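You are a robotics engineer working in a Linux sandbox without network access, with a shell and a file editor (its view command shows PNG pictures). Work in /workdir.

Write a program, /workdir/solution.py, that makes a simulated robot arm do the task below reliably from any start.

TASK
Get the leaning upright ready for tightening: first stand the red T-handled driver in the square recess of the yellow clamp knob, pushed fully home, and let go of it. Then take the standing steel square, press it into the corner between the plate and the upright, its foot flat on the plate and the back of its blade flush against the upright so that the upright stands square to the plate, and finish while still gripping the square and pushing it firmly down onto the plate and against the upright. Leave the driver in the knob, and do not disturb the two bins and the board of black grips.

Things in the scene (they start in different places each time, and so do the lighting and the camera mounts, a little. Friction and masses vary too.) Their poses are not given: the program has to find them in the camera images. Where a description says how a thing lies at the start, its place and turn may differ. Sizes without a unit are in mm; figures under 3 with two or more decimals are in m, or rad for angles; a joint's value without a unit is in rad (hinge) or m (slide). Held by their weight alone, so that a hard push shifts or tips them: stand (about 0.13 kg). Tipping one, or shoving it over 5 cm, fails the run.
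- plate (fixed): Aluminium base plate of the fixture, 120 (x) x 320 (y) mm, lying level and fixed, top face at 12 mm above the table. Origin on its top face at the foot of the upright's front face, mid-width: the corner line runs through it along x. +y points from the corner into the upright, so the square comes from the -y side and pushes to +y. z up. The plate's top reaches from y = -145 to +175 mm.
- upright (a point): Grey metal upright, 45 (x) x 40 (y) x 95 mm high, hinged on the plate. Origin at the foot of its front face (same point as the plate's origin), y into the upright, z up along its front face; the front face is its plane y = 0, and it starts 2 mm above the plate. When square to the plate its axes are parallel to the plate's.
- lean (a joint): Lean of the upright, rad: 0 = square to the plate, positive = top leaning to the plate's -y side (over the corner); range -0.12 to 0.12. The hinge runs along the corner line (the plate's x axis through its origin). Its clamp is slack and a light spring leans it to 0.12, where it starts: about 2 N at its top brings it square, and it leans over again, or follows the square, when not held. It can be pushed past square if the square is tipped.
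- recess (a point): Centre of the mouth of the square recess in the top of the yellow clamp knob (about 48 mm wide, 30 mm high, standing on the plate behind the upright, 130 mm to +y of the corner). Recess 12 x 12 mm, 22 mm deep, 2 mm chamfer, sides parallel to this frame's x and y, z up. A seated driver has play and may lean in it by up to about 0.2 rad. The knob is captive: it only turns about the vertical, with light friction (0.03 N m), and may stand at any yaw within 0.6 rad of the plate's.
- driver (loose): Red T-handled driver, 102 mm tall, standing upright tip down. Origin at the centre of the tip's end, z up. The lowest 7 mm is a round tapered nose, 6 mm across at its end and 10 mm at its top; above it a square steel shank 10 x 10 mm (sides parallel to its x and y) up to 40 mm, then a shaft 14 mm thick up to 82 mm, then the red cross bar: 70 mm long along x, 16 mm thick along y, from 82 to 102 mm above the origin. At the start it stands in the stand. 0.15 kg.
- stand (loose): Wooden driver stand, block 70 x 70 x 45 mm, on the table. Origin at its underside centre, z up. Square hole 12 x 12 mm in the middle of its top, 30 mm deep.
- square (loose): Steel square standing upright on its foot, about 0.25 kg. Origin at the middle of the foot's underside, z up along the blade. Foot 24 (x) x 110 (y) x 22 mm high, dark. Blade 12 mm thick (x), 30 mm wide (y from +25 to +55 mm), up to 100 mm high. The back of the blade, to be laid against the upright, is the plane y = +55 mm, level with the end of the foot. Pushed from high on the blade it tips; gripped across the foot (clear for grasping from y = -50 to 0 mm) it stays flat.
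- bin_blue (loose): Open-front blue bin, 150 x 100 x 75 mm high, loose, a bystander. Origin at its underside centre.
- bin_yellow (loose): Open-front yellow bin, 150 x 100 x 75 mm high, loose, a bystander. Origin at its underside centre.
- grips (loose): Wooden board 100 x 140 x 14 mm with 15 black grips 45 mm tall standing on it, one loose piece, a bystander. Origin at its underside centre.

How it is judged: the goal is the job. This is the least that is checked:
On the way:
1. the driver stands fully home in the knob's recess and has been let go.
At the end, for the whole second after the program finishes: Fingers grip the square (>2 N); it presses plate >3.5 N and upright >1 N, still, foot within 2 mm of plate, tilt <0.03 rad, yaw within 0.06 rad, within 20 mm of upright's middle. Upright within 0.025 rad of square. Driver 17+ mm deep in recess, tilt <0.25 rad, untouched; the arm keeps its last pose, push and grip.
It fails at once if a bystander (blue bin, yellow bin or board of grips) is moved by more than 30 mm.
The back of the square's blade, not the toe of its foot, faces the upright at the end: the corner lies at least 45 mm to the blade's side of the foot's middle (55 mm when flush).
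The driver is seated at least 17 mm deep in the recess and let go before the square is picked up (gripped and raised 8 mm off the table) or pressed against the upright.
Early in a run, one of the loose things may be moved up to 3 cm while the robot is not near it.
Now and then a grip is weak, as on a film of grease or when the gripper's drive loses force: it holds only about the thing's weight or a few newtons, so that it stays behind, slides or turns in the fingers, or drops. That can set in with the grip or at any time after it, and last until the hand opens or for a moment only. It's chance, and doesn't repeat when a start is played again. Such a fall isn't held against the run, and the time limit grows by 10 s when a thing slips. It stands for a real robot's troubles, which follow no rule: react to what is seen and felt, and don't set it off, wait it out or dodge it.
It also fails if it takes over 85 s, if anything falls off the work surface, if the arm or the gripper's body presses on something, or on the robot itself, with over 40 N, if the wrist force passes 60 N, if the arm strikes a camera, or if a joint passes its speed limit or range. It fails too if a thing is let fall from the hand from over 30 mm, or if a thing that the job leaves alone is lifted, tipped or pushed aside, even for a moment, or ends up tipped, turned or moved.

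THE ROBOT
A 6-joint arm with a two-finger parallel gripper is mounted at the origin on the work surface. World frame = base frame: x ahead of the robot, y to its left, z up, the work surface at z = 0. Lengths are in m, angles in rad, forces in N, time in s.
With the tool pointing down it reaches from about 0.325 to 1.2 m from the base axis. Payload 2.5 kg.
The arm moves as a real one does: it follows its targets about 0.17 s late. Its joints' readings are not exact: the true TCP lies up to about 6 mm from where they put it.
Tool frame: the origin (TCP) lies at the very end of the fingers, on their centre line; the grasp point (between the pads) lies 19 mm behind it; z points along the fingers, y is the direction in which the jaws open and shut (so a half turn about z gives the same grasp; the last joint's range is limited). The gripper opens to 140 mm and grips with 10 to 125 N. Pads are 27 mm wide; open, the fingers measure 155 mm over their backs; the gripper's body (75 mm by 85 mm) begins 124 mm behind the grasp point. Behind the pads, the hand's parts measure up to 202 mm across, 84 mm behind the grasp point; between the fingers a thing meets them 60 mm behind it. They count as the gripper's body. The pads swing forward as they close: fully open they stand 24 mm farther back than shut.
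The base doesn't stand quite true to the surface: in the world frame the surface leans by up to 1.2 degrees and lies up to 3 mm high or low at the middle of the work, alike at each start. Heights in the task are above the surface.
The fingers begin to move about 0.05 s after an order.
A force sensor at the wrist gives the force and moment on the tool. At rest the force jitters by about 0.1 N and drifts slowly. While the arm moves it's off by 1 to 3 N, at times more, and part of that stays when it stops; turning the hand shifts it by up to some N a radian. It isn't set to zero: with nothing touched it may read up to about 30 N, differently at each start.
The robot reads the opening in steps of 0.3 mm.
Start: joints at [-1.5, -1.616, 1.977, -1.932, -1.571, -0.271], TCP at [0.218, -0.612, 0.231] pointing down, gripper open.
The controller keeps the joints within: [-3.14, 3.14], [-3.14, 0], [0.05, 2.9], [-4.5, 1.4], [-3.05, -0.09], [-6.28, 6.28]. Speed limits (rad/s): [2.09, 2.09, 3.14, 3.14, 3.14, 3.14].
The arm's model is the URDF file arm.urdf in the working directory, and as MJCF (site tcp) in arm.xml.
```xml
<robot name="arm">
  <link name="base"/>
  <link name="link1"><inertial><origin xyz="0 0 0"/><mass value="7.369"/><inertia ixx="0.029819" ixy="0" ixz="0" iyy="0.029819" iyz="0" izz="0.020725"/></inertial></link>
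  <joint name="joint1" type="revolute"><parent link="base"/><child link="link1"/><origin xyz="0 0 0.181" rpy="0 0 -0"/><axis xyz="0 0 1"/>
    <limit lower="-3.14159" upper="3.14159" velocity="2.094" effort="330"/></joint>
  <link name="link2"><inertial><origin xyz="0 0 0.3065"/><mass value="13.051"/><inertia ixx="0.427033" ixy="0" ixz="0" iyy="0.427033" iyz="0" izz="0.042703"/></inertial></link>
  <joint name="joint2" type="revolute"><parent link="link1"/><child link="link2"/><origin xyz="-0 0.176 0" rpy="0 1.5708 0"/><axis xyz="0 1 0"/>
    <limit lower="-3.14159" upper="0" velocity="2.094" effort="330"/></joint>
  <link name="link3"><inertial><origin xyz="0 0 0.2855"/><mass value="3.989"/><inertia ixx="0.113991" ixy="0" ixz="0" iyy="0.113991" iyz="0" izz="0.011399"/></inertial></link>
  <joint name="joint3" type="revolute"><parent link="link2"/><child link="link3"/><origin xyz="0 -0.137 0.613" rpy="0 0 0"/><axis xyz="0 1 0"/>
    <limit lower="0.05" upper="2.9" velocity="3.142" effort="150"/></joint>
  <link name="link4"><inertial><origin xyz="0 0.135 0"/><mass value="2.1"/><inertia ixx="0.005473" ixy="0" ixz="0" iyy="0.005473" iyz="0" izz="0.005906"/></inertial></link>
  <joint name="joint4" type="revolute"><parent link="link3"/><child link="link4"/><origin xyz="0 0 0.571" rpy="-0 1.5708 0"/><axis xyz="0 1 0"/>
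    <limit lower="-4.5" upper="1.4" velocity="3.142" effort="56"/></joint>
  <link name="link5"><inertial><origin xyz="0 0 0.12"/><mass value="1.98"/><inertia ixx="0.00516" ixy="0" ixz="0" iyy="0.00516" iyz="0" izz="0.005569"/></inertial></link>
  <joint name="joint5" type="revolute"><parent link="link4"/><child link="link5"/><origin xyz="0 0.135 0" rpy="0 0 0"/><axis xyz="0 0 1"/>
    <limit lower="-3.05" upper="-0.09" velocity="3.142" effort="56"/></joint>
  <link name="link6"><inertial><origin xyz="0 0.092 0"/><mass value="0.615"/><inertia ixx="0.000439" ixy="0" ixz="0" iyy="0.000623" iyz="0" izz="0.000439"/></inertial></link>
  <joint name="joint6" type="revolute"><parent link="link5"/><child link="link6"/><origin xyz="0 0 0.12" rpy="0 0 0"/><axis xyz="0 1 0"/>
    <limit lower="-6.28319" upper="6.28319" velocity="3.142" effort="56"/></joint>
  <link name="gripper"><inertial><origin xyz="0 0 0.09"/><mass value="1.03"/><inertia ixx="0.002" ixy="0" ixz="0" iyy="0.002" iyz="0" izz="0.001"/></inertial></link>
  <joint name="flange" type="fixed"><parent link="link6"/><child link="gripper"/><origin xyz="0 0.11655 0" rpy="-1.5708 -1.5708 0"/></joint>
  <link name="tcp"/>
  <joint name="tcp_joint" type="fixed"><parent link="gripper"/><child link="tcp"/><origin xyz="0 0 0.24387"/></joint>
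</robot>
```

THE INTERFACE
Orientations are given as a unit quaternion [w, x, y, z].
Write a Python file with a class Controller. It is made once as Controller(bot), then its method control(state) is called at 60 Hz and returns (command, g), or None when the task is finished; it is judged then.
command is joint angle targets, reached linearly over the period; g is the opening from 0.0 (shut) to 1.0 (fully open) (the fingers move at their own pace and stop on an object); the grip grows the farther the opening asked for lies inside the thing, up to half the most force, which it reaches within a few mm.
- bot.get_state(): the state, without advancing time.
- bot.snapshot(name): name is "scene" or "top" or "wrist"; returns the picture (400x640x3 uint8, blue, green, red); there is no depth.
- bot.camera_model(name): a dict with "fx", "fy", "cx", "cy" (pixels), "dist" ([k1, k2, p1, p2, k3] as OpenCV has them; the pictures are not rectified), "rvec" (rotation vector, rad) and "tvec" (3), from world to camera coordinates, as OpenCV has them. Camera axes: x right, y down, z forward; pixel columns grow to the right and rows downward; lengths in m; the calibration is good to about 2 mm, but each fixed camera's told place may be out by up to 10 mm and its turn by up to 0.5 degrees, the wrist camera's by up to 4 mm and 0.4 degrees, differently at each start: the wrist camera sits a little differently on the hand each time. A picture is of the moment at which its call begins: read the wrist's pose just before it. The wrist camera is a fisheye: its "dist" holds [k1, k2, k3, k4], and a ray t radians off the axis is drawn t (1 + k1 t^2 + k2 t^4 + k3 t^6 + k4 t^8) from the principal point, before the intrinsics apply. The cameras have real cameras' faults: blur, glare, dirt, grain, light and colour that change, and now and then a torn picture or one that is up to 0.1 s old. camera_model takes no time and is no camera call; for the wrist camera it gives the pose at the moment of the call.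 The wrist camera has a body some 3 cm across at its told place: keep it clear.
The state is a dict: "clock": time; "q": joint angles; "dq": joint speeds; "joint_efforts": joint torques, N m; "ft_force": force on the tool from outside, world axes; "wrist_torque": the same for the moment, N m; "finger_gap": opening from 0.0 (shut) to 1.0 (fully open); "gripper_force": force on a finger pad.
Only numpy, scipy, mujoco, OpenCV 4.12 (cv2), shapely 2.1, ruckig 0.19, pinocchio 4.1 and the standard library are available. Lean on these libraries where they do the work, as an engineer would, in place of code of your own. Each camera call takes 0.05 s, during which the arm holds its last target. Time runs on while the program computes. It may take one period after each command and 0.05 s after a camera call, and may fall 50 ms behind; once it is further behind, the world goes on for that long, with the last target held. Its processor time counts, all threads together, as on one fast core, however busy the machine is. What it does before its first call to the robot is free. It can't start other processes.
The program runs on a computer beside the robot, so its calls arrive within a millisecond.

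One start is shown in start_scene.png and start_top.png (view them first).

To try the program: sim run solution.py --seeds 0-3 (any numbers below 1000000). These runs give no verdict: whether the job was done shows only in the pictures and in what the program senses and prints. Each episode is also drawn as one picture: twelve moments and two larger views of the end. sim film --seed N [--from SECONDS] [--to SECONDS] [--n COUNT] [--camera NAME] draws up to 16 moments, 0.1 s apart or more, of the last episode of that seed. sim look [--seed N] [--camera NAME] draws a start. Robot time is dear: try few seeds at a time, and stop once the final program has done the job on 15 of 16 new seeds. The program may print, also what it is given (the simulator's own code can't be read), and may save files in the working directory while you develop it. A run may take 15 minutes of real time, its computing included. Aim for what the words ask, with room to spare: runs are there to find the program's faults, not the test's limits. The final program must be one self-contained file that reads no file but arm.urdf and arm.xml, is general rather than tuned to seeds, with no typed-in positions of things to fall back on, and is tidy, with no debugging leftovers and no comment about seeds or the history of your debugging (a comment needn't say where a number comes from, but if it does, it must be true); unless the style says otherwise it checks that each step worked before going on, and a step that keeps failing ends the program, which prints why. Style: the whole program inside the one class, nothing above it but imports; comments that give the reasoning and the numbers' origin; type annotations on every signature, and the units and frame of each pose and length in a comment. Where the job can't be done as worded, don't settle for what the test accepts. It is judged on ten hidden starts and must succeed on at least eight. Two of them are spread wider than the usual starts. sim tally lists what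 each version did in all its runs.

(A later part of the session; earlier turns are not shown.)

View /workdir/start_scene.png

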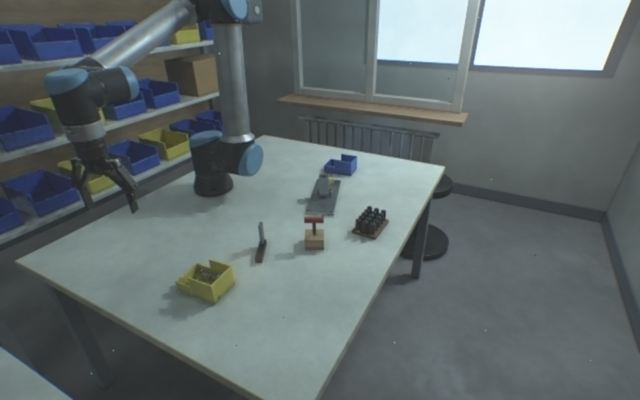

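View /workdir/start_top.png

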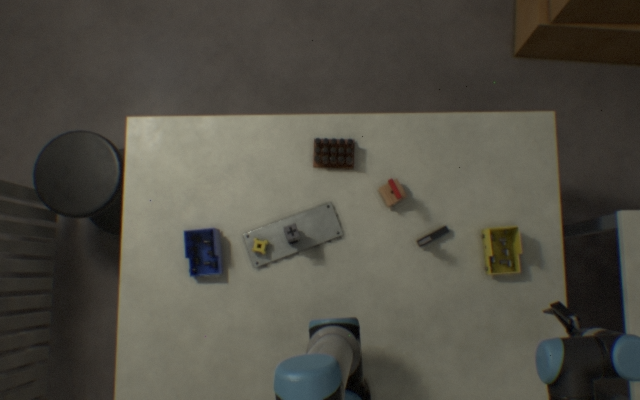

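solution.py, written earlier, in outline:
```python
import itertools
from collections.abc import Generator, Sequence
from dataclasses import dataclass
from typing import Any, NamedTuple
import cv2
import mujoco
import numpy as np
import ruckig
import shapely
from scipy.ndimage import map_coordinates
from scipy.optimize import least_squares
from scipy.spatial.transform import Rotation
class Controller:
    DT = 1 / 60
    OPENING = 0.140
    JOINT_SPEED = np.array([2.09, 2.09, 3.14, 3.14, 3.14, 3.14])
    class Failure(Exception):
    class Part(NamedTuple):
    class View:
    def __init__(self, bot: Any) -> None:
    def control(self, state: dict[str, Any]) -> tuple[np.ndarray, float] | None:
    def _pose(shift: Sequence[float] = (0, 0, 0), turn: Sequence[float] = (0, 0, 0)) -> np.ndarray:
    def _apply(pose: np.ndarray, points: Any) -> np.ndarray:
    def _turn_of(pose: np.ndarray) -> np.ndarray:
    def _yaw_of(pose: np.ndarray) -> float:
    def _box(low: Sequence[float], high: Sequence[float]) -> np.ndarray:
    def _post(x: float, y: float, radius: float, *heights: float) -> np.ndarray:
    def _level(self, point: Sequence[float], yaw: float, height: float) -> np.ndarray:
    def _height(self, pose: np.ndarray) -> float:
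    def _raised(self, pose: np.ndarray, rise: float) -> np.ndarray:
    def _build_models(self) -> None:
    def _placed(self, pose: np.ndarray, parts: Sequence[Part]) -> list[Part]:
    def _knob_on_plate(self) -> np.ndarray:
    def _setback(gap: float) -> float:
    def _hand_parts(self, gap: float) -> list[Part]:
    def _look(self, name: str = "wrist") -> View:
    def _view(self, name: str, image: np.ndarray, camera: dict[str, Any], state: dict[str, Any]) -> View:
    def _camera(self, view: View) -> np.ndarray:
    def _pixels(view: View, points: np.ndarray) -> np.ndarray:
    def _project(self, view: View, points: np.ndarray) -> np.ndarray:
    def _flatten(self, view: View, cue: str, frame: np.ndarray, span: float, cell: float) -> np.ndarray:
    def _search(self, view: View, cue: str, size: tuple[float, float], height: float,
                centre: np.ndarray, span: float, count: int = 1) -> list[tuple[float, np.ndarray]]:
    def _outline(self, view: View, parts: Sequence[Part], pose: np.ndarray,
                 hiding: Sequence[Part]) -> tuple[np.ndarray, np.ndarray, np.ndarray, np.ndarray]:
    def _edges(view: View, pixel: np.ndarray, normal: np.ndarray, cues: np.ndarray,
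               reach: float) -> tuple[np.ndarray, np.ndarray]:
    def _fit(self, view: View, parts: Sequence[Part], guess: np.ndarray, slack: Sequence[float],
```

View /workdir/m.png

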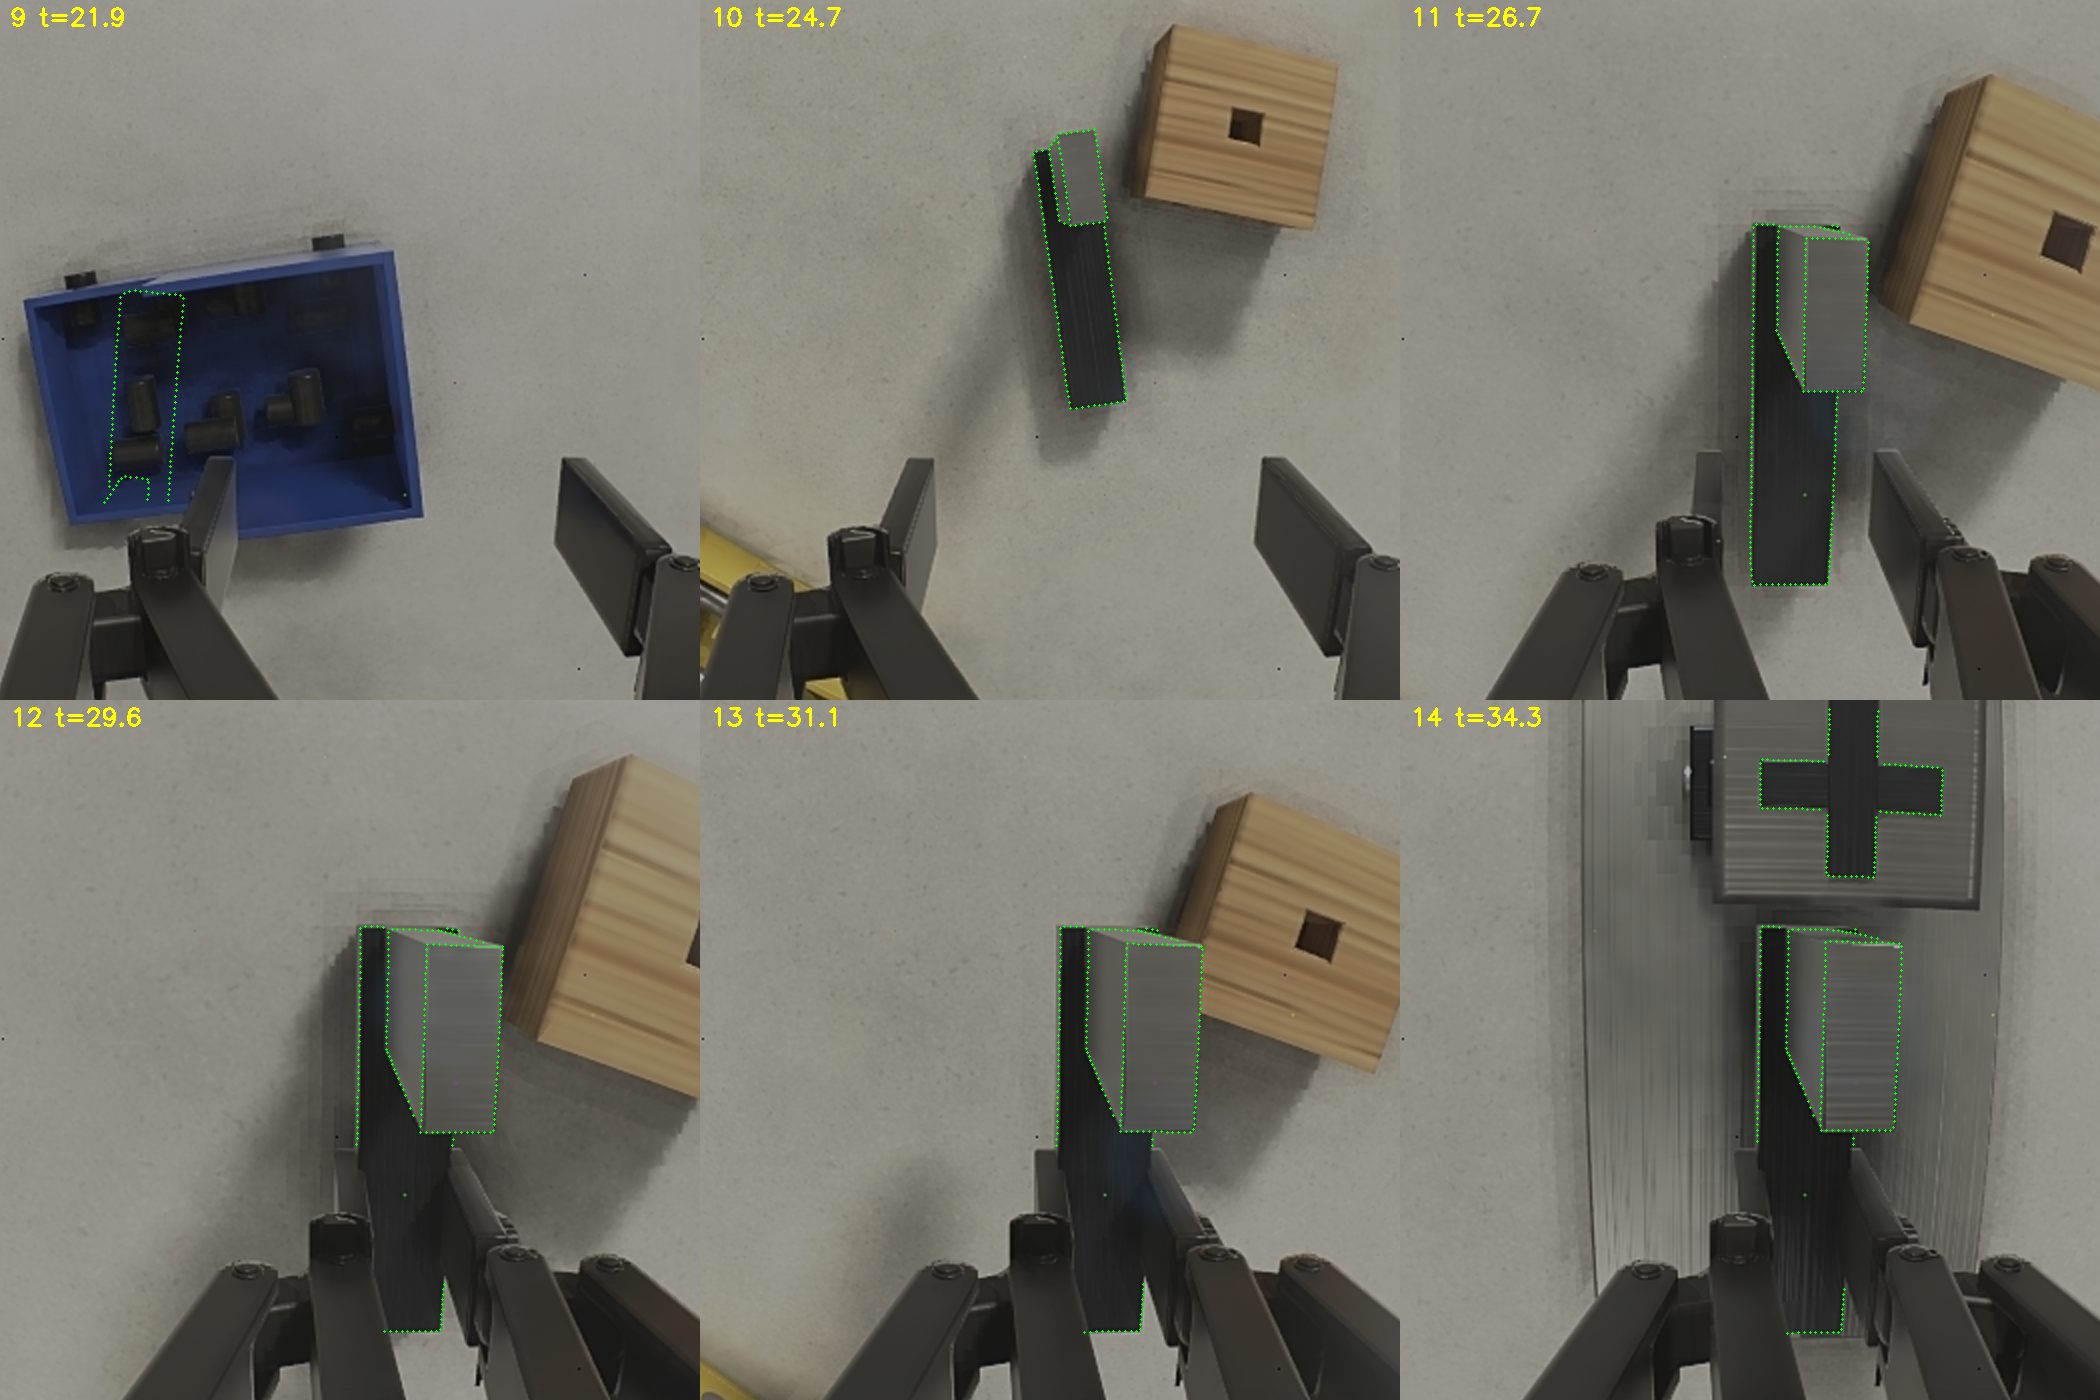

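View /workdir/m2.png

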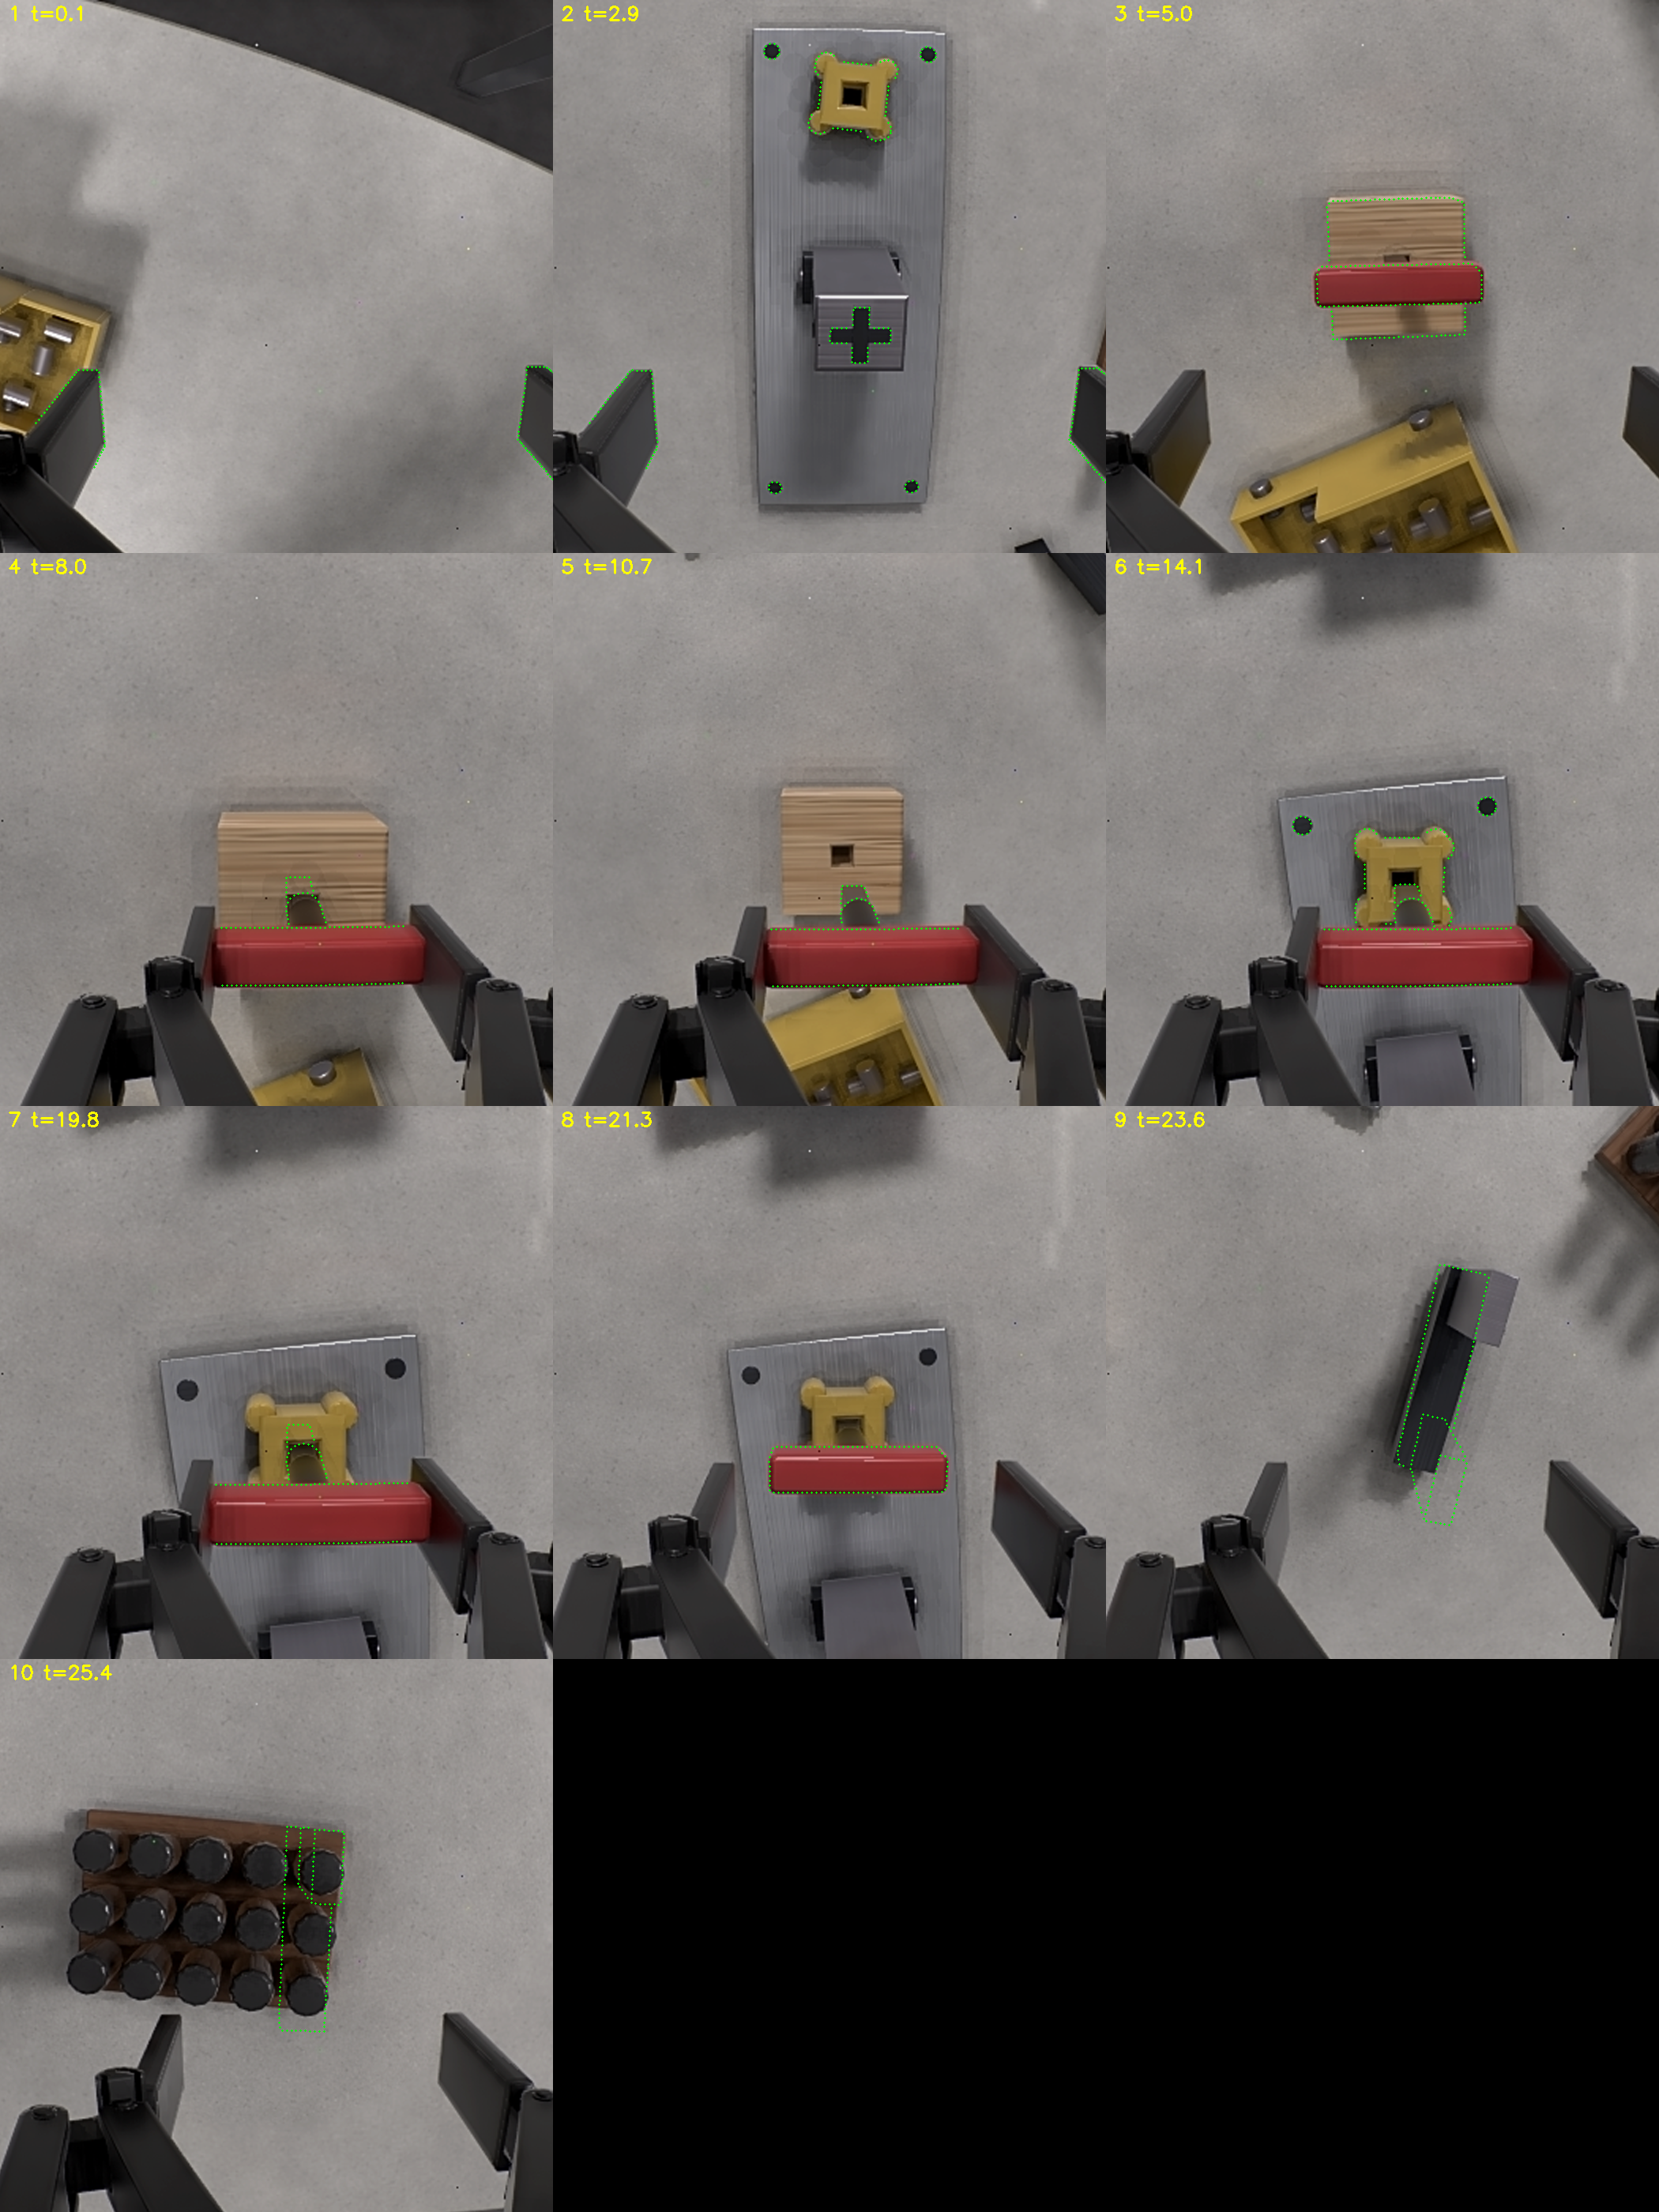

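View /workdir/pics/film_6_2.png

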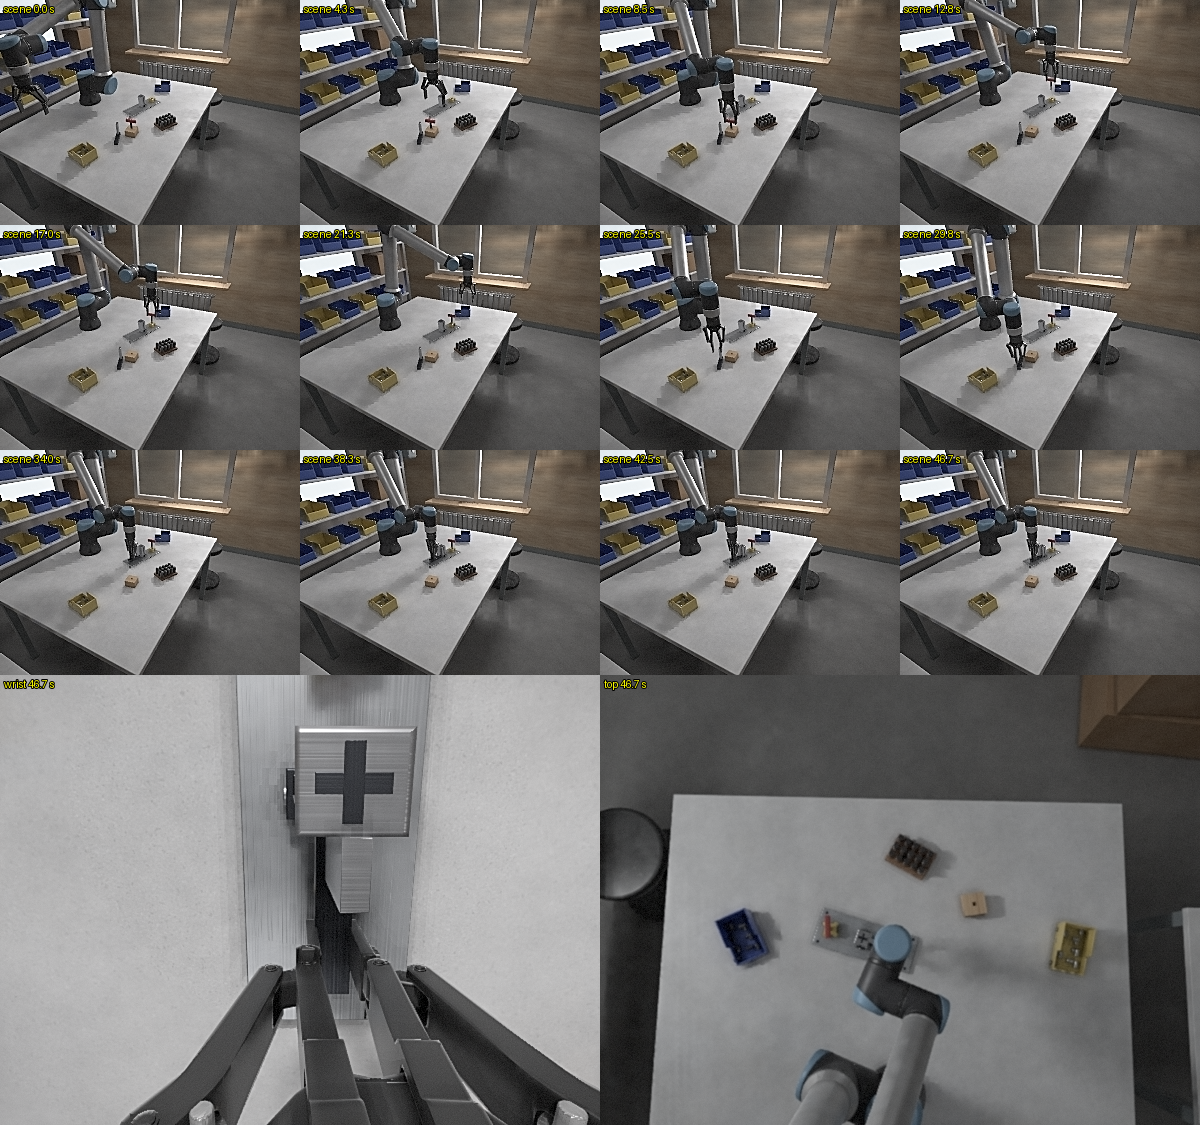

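```bash
cd /workdir; cat > dev/a5.py <<'E'
import sys,pickle,glob; sys.path.insert(0,'.')
import numpy as np,cv2
from solution import Controller
np.set_printoptions(precision=1,suppress=True,linewidth=200)
for tag in ('328','4012'):
    shots,log,fits,plate=pickle.load(open(f'dev/data/r_{tag}.pkl','rb'))
    class B:
        def get_state(s): return shots[0]['st']
    c=Controller(B()); c.mount_fix=fits[-1]['mount']; c.plate=plate
    for L,W,H,ch in ((34,7,9.5,1.2),(34.5,7,9.5,1.2),(34.5,7.3,10,2),(35,7.5,10,2.5),(35,8,10,4)):
        bar=np.vstack([c._box(np.array([-L,-W,92-H])+ch*k,np.array([L,W,92+H])-ch*k) for k in 1-np.eye(3)]); parts=[c.Part(bar,'red',3)]+c.driver_parts[1:]; o=[]
        for i in (3,4,5,6,7,8):
            s=shots[i]; v=c._view('wrist',s['im'],s['cam'],s['st']); f=[f for f in fits if f['idx']==i and f['parts'][0][1]=='red'][0]
            p,sup=c._fit(v,parts[:1] if i in(3,8) else parts[:2] if i in (4,7) else parts,f['pose'],[.002,.004,.01,.1*(i not in(3,8)),.01,.03],pivot=c._pose((0,0,.092)),hiding=c._hand_in(v)[2:])
            o.append('%.1f(%.2f,%d)'%(c._height(p)*1e3-(0 if i not in(5,6) else c._height(v.tool)*1e3-c._height(c._fk(shots[4]['st']['q']))*1e3),sup,c._turn_of(np.linalg.inv(f['pose'])@p)[0]*1e3))
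        print(tag,L,W,H,ch,*o,'  expect 15 15 15 15 20 20')
out=[]
for f in sorted(glob.glob('dev/tops/*.png')):
    im=cv2.imread(f); g=cv2.GaussianBlur(im,(0,0),1).astype(np.float32)
    bg=cv2.resize(cv2.medianBlur(cv2.resize(im,None,fx=.25,fy=.25,interpolation=cv2.INTER_AREA),31),(640,400)).astype(np.float32)
    r=(g+8)/(bg+8); odd=np.maximum((r.max(2)-r.min(2))/r.mean(2)/0.16,(1-r.mean(2))/0.4)
    k=lambda n:cv2.getStructuringElement(cv2.MORPH_ELLIPSE,(n,n))
    m=cv2.morphologyEx(cv2.morphologyEx((odd>1).astype(np.uint8),cv2.MORPH_CLOSE,k(3)),cv2.MORPH_OPEN,k(15))
    for ct in cv2.findContours(m,cv2.RETR_LIST,cv2.CHAIN_APPROX_SIMPLE)[0]:
        if cv2.contourArea(ct)<4000: cv2.polylines(im,[cv2.boxPoints(cv2.minAreaRect(ct)).round().astype(np.int32)],True,(0,255,0))
    out.append(im[130:330,160:560])
cv2.imwrite('m.png',np.vstack([np.hstack(out[i:i+5]) for i in range(0,40,5)]))
E
python3 dev/a5.py
```

View /workdir/m.png

```text
328 34 7 9.5 1.2 17.7(0.92,0) 12.9(0.89,-26) 15.3(0.93,0) 14.3(0.81,-8) 21.4(0.90,-2) 23.3(0.93,0)   expect 15 15 15 15 20 20
328 34.5 7 9.5 1.2 14.5(0.90,0) 10.7(0.92,-46) 13.4(0.92,-7) 12.0(0.82,-14) 19.1(0.89,-21) 20.5(0.91,0)   expect 15 15 15 15 20 20
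328 34.5 7.3 10 2 14.8(0.90,0) 10.5(0.89,-36) 13.1(0.94,-5) 12.8(0.92,0) 19.9(0.95,-3) 20.7(0.94,0)   expect 15 15 15 15 20 20
328 35 7.5 10 2.5 12.6(0.93,0) 9.6(0.91,-51) 11.7(0.93,-10) 11.3(0.85,-7) 18.3(0.92,-8) 18.8(0.92,0)   expect 15 15 15 15 20 20
328 35 8 10 4 13.6(0.85,0) 14.2(0.81,-45) 14.4(0.88,-5) 16.3(0.82,6) 22.2(0.80,1) 21.6(0.91,0)   expect 15 15 15 15 20 20
4012 34 7 9.5 1.2 8.8(0.84,0) 17.7(0.88,4) 19.3(0.89,8) 25.4(0.81,19) 27.8(0.81,57) 26.0(0.89,0)   expect 15 15 15 15 20 20
4012 34.5 7 9.5 1.2 12.5(0.88,0) 15.2(0.87,-19) 16.7(0.86,2) 23.5(0.77,15) 25.6(0.85,40) 22.9(0.89,0)   expect 15 15 15 15 20 20
4012 34.5 7.3 10 2 14.6(0.61,0) 15.5(0.89,7) 17.6(0.92,6) 22.9(0.85,17) 25.8(0.83,74) 23.5(0.89,0)   expect 15 15 15 15 20 20
4012 35 7.5 10 2.5 12.6(0.62,0) 13.7(0.89,0) 15.9(0.93,3) 21.2(0.83,13) 24.6(0.83,64) 21.7(0.90,0)   expect 15 15 15 15 20 20
4012 35 8 10 4 13.7(0.55,0) 17.2(0.81,9) 18.6(0.88,8) 23.8(0.76,27) 23.2(0.79,18) 24.0(0.96,0)   expect 15 15 15 15 20 20
```

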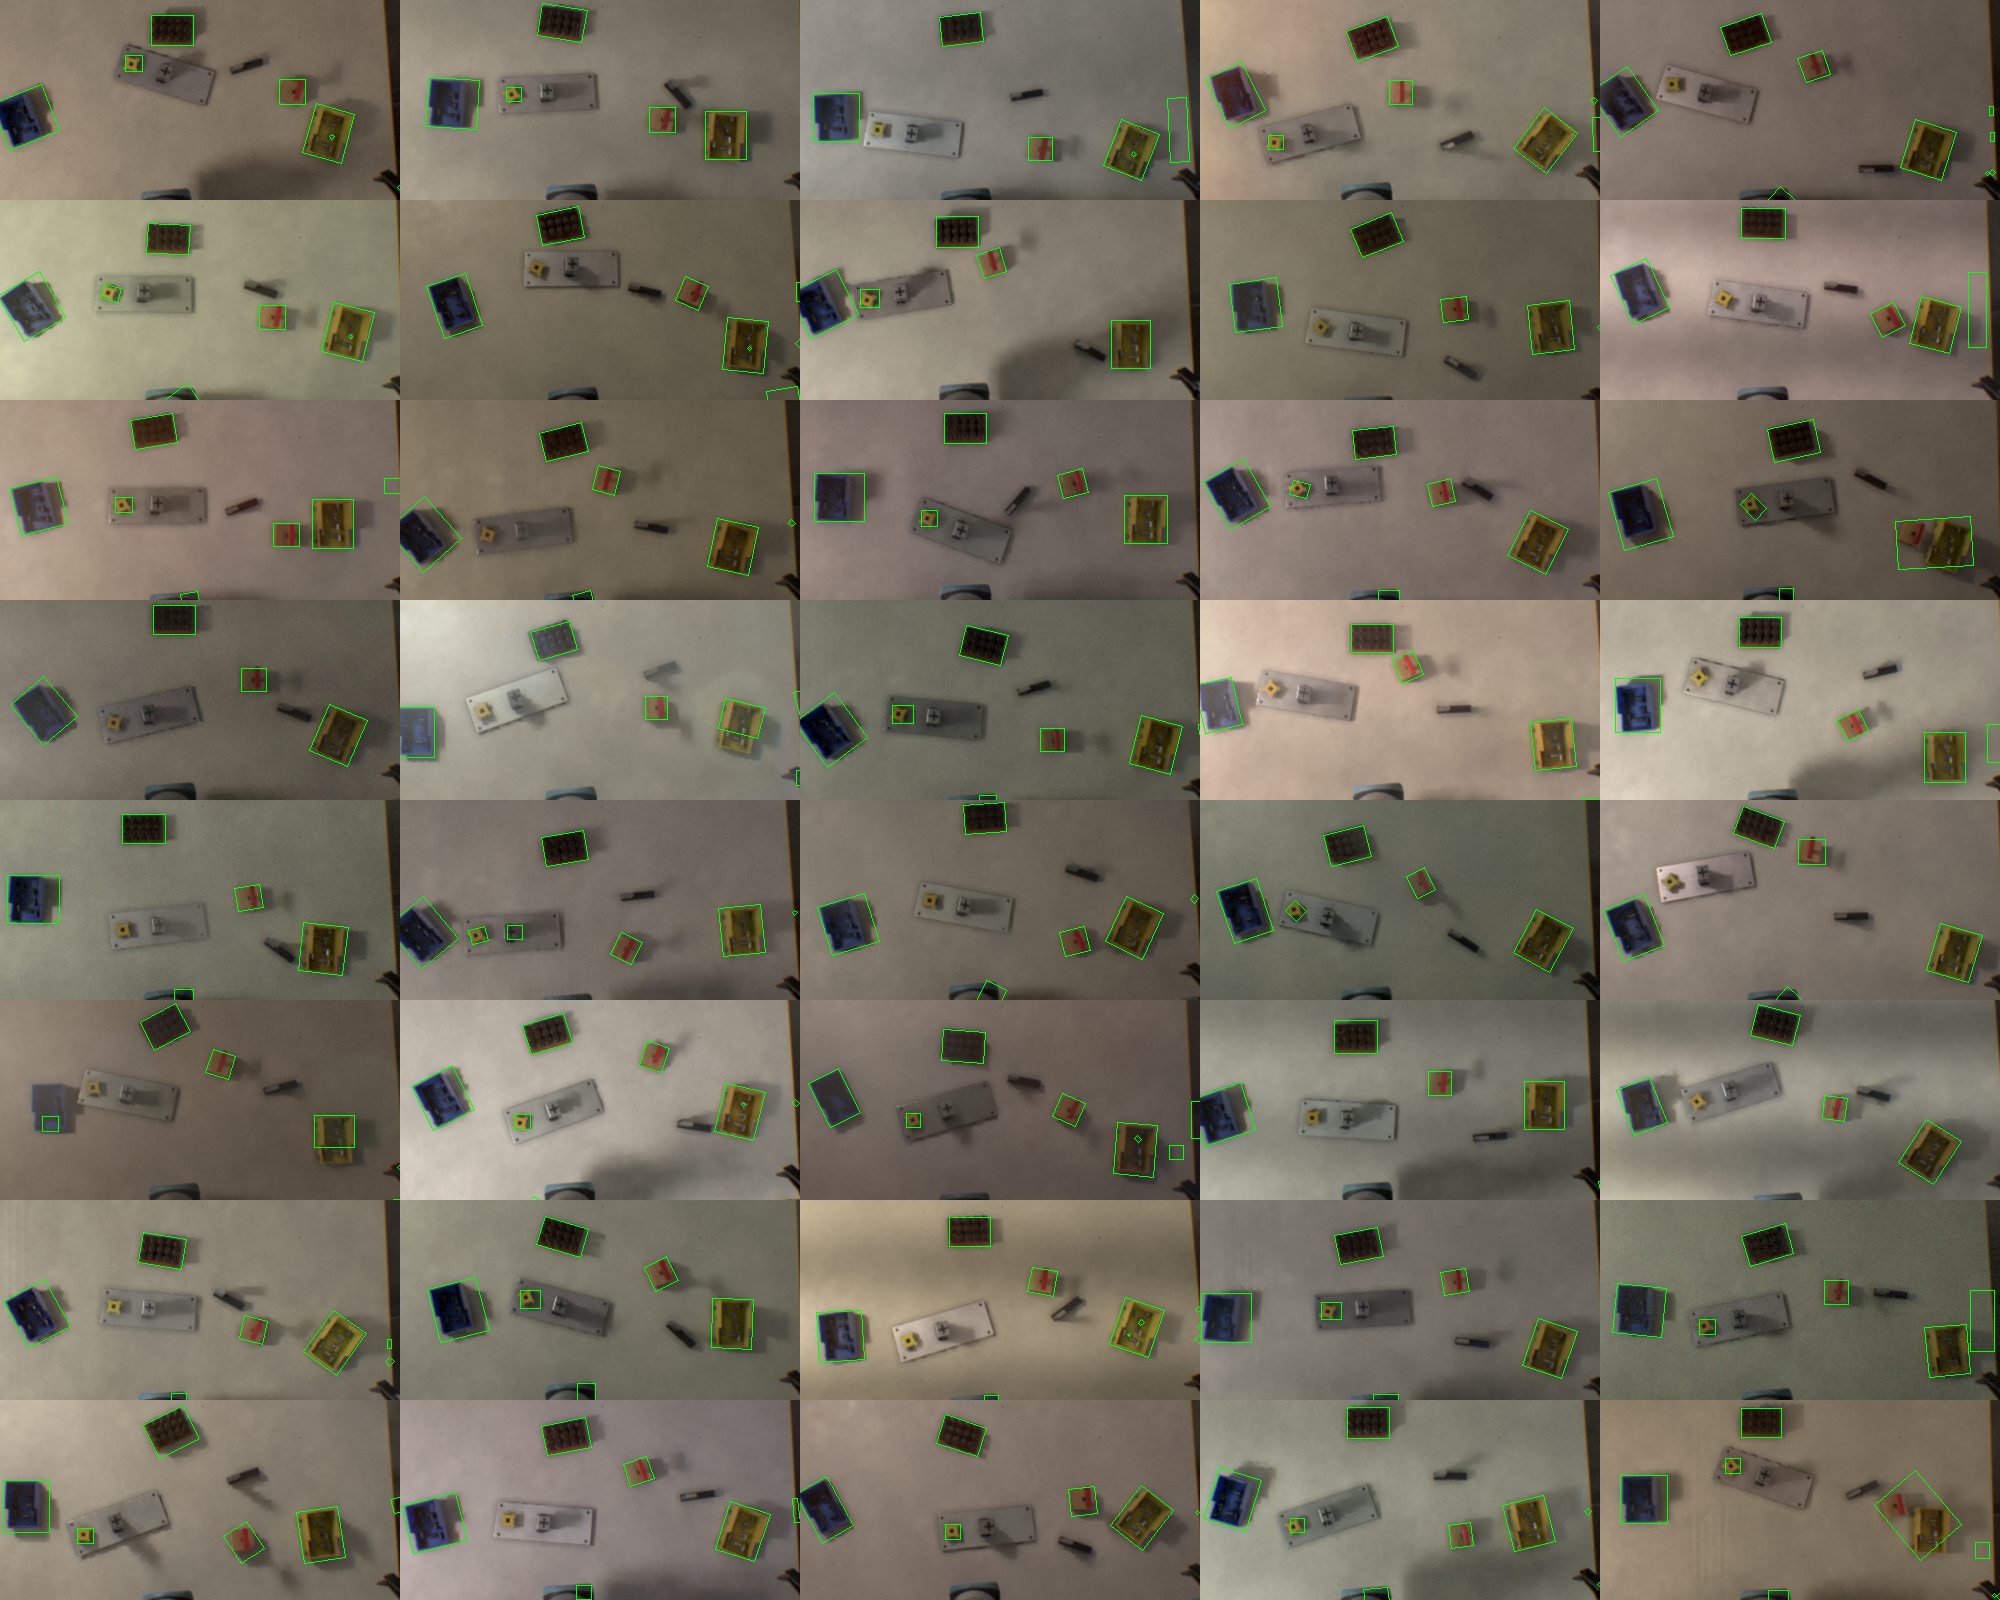

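```bash
cd /workdir; cat > dev/a6.py <<'E'
import sys,pickle,glob; sys.path.insert(0,'.')
import numpy as np,cv2
from solution import Controller
shots,log,fits,plate=pickle.load(open(f'dev/data/r_4012.pkl','rb'))
class B:
    def get_state(s): return shots[0]['st']
c=Controller(B())
def cr(im,x,y,w=180,k=5): return cv2.resize(im[y-w//4:y+w//4,x-w//2:x+w//2],None,fx=k,fy=k,interpolation=cv2.INTER_CUBIC)
o=[]
for i in (4,5,6,7):
    s=shots[i]; v=c._view('wrist',s['im'],s['cam'],s['st'])
    g=cv2.cvtColor(np.clip(v.cues['red']*200+40,0,255).astype(np.uint8),cv2.COLOR_GRAY2BGR)
    o.append(np.hstack([cr(s['im'],362,240),cr(g,362,240)])); print(i,s['im'][258,290:302].tolist(),'\n  ',s['im'][258,424:438].tolist())
cv2.imwrite('m.png',np.vstack(o))
E
python3 dev/a6.py
```

View /workdir/m.png

```text
4 [[14, 16, 40], [22, 24, 54], [20, 22, 54], [17, 19, 49], [0, 1, 32], [0, 0, 31], [4, 4, 35], [6, 6, 39], [6, 6, 40], [9, 9, 46], [19, 18, 60], [22, 21, 65]] 
   [[18, 17, 69], [17, 17, 67], [17, 17, 64], [16, 16, 57], [9, 9, 42], [14, 13, 39], [17, 17, 36], [19, 19, 35], [21, 20, 35], [23, 22, 37], [24, 23, 39], [24, 24, 40], [24, 24, 40], [25, 25, 42]]
5 [[24, 24, 52], [22, 22, 52], [17, 17, 47], [3, 3, 32], [0, 0, 25], [0, 0, 29], [3, 3, 33], [6, 6, 38], [6, 5, 41], [9, 8, 47], [22, 22, 65], [25, 24, 72]] 
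   [[19, 18, 70], [17, 17, 67], [17, 17, 64], [17, 16, 59], [7, 6, 43], [10, 9, 37], [17, 15, 37], [18, 17, 34], [21, 19, 34], [22, 21, 35], [23, 22, 37], [24, 24, 38], [25, 24, 39], [25, 24, 40]]
6 [[30, 33, 59], [27, 29, 60], [18, 21, 57], [11, 12, 54], [11, 12, 60], [15, 15, 68], [27, 26, 82], [28, 27, 83], [27, 26, 82], [27, 25, 81], [26, 25, 81], [29, 27, 84]] 
   [[22, 22, 80], [21, 21, 78], [21, 21, 76], [17, 17, 70], [13, 13, 61], [14, 14, 55], [0, 0, 29], [0, 0, 27], [1, 0, 27], [1, 1, 28], [4, 3, 30], [4, 3, 31], [4, 4, 32], [4, 4, 32]]
7 [[28, 28, 56], [20, 20, 54], [11, 10, 50], [9, 9, 54], [13, 12, 64], [20, 20, 75], [31, 30, 86], [27, 27, 83], [27, 26, 82], [26, 24, 82], [29, 28, 86], [32, 31, 90]] 
   [[24, 24, 86], [24, 23, 85], [23, 22, 83], [22, 22, 80], [21, 21, 78], [22, 22, 77], [15, 15, 68], [14, 14, 61], [11, 11, 51], [0, 0, 28], [0, 0, 25], [0, 0, 25], [1, 1, 27], [2, 2, 29]]
```

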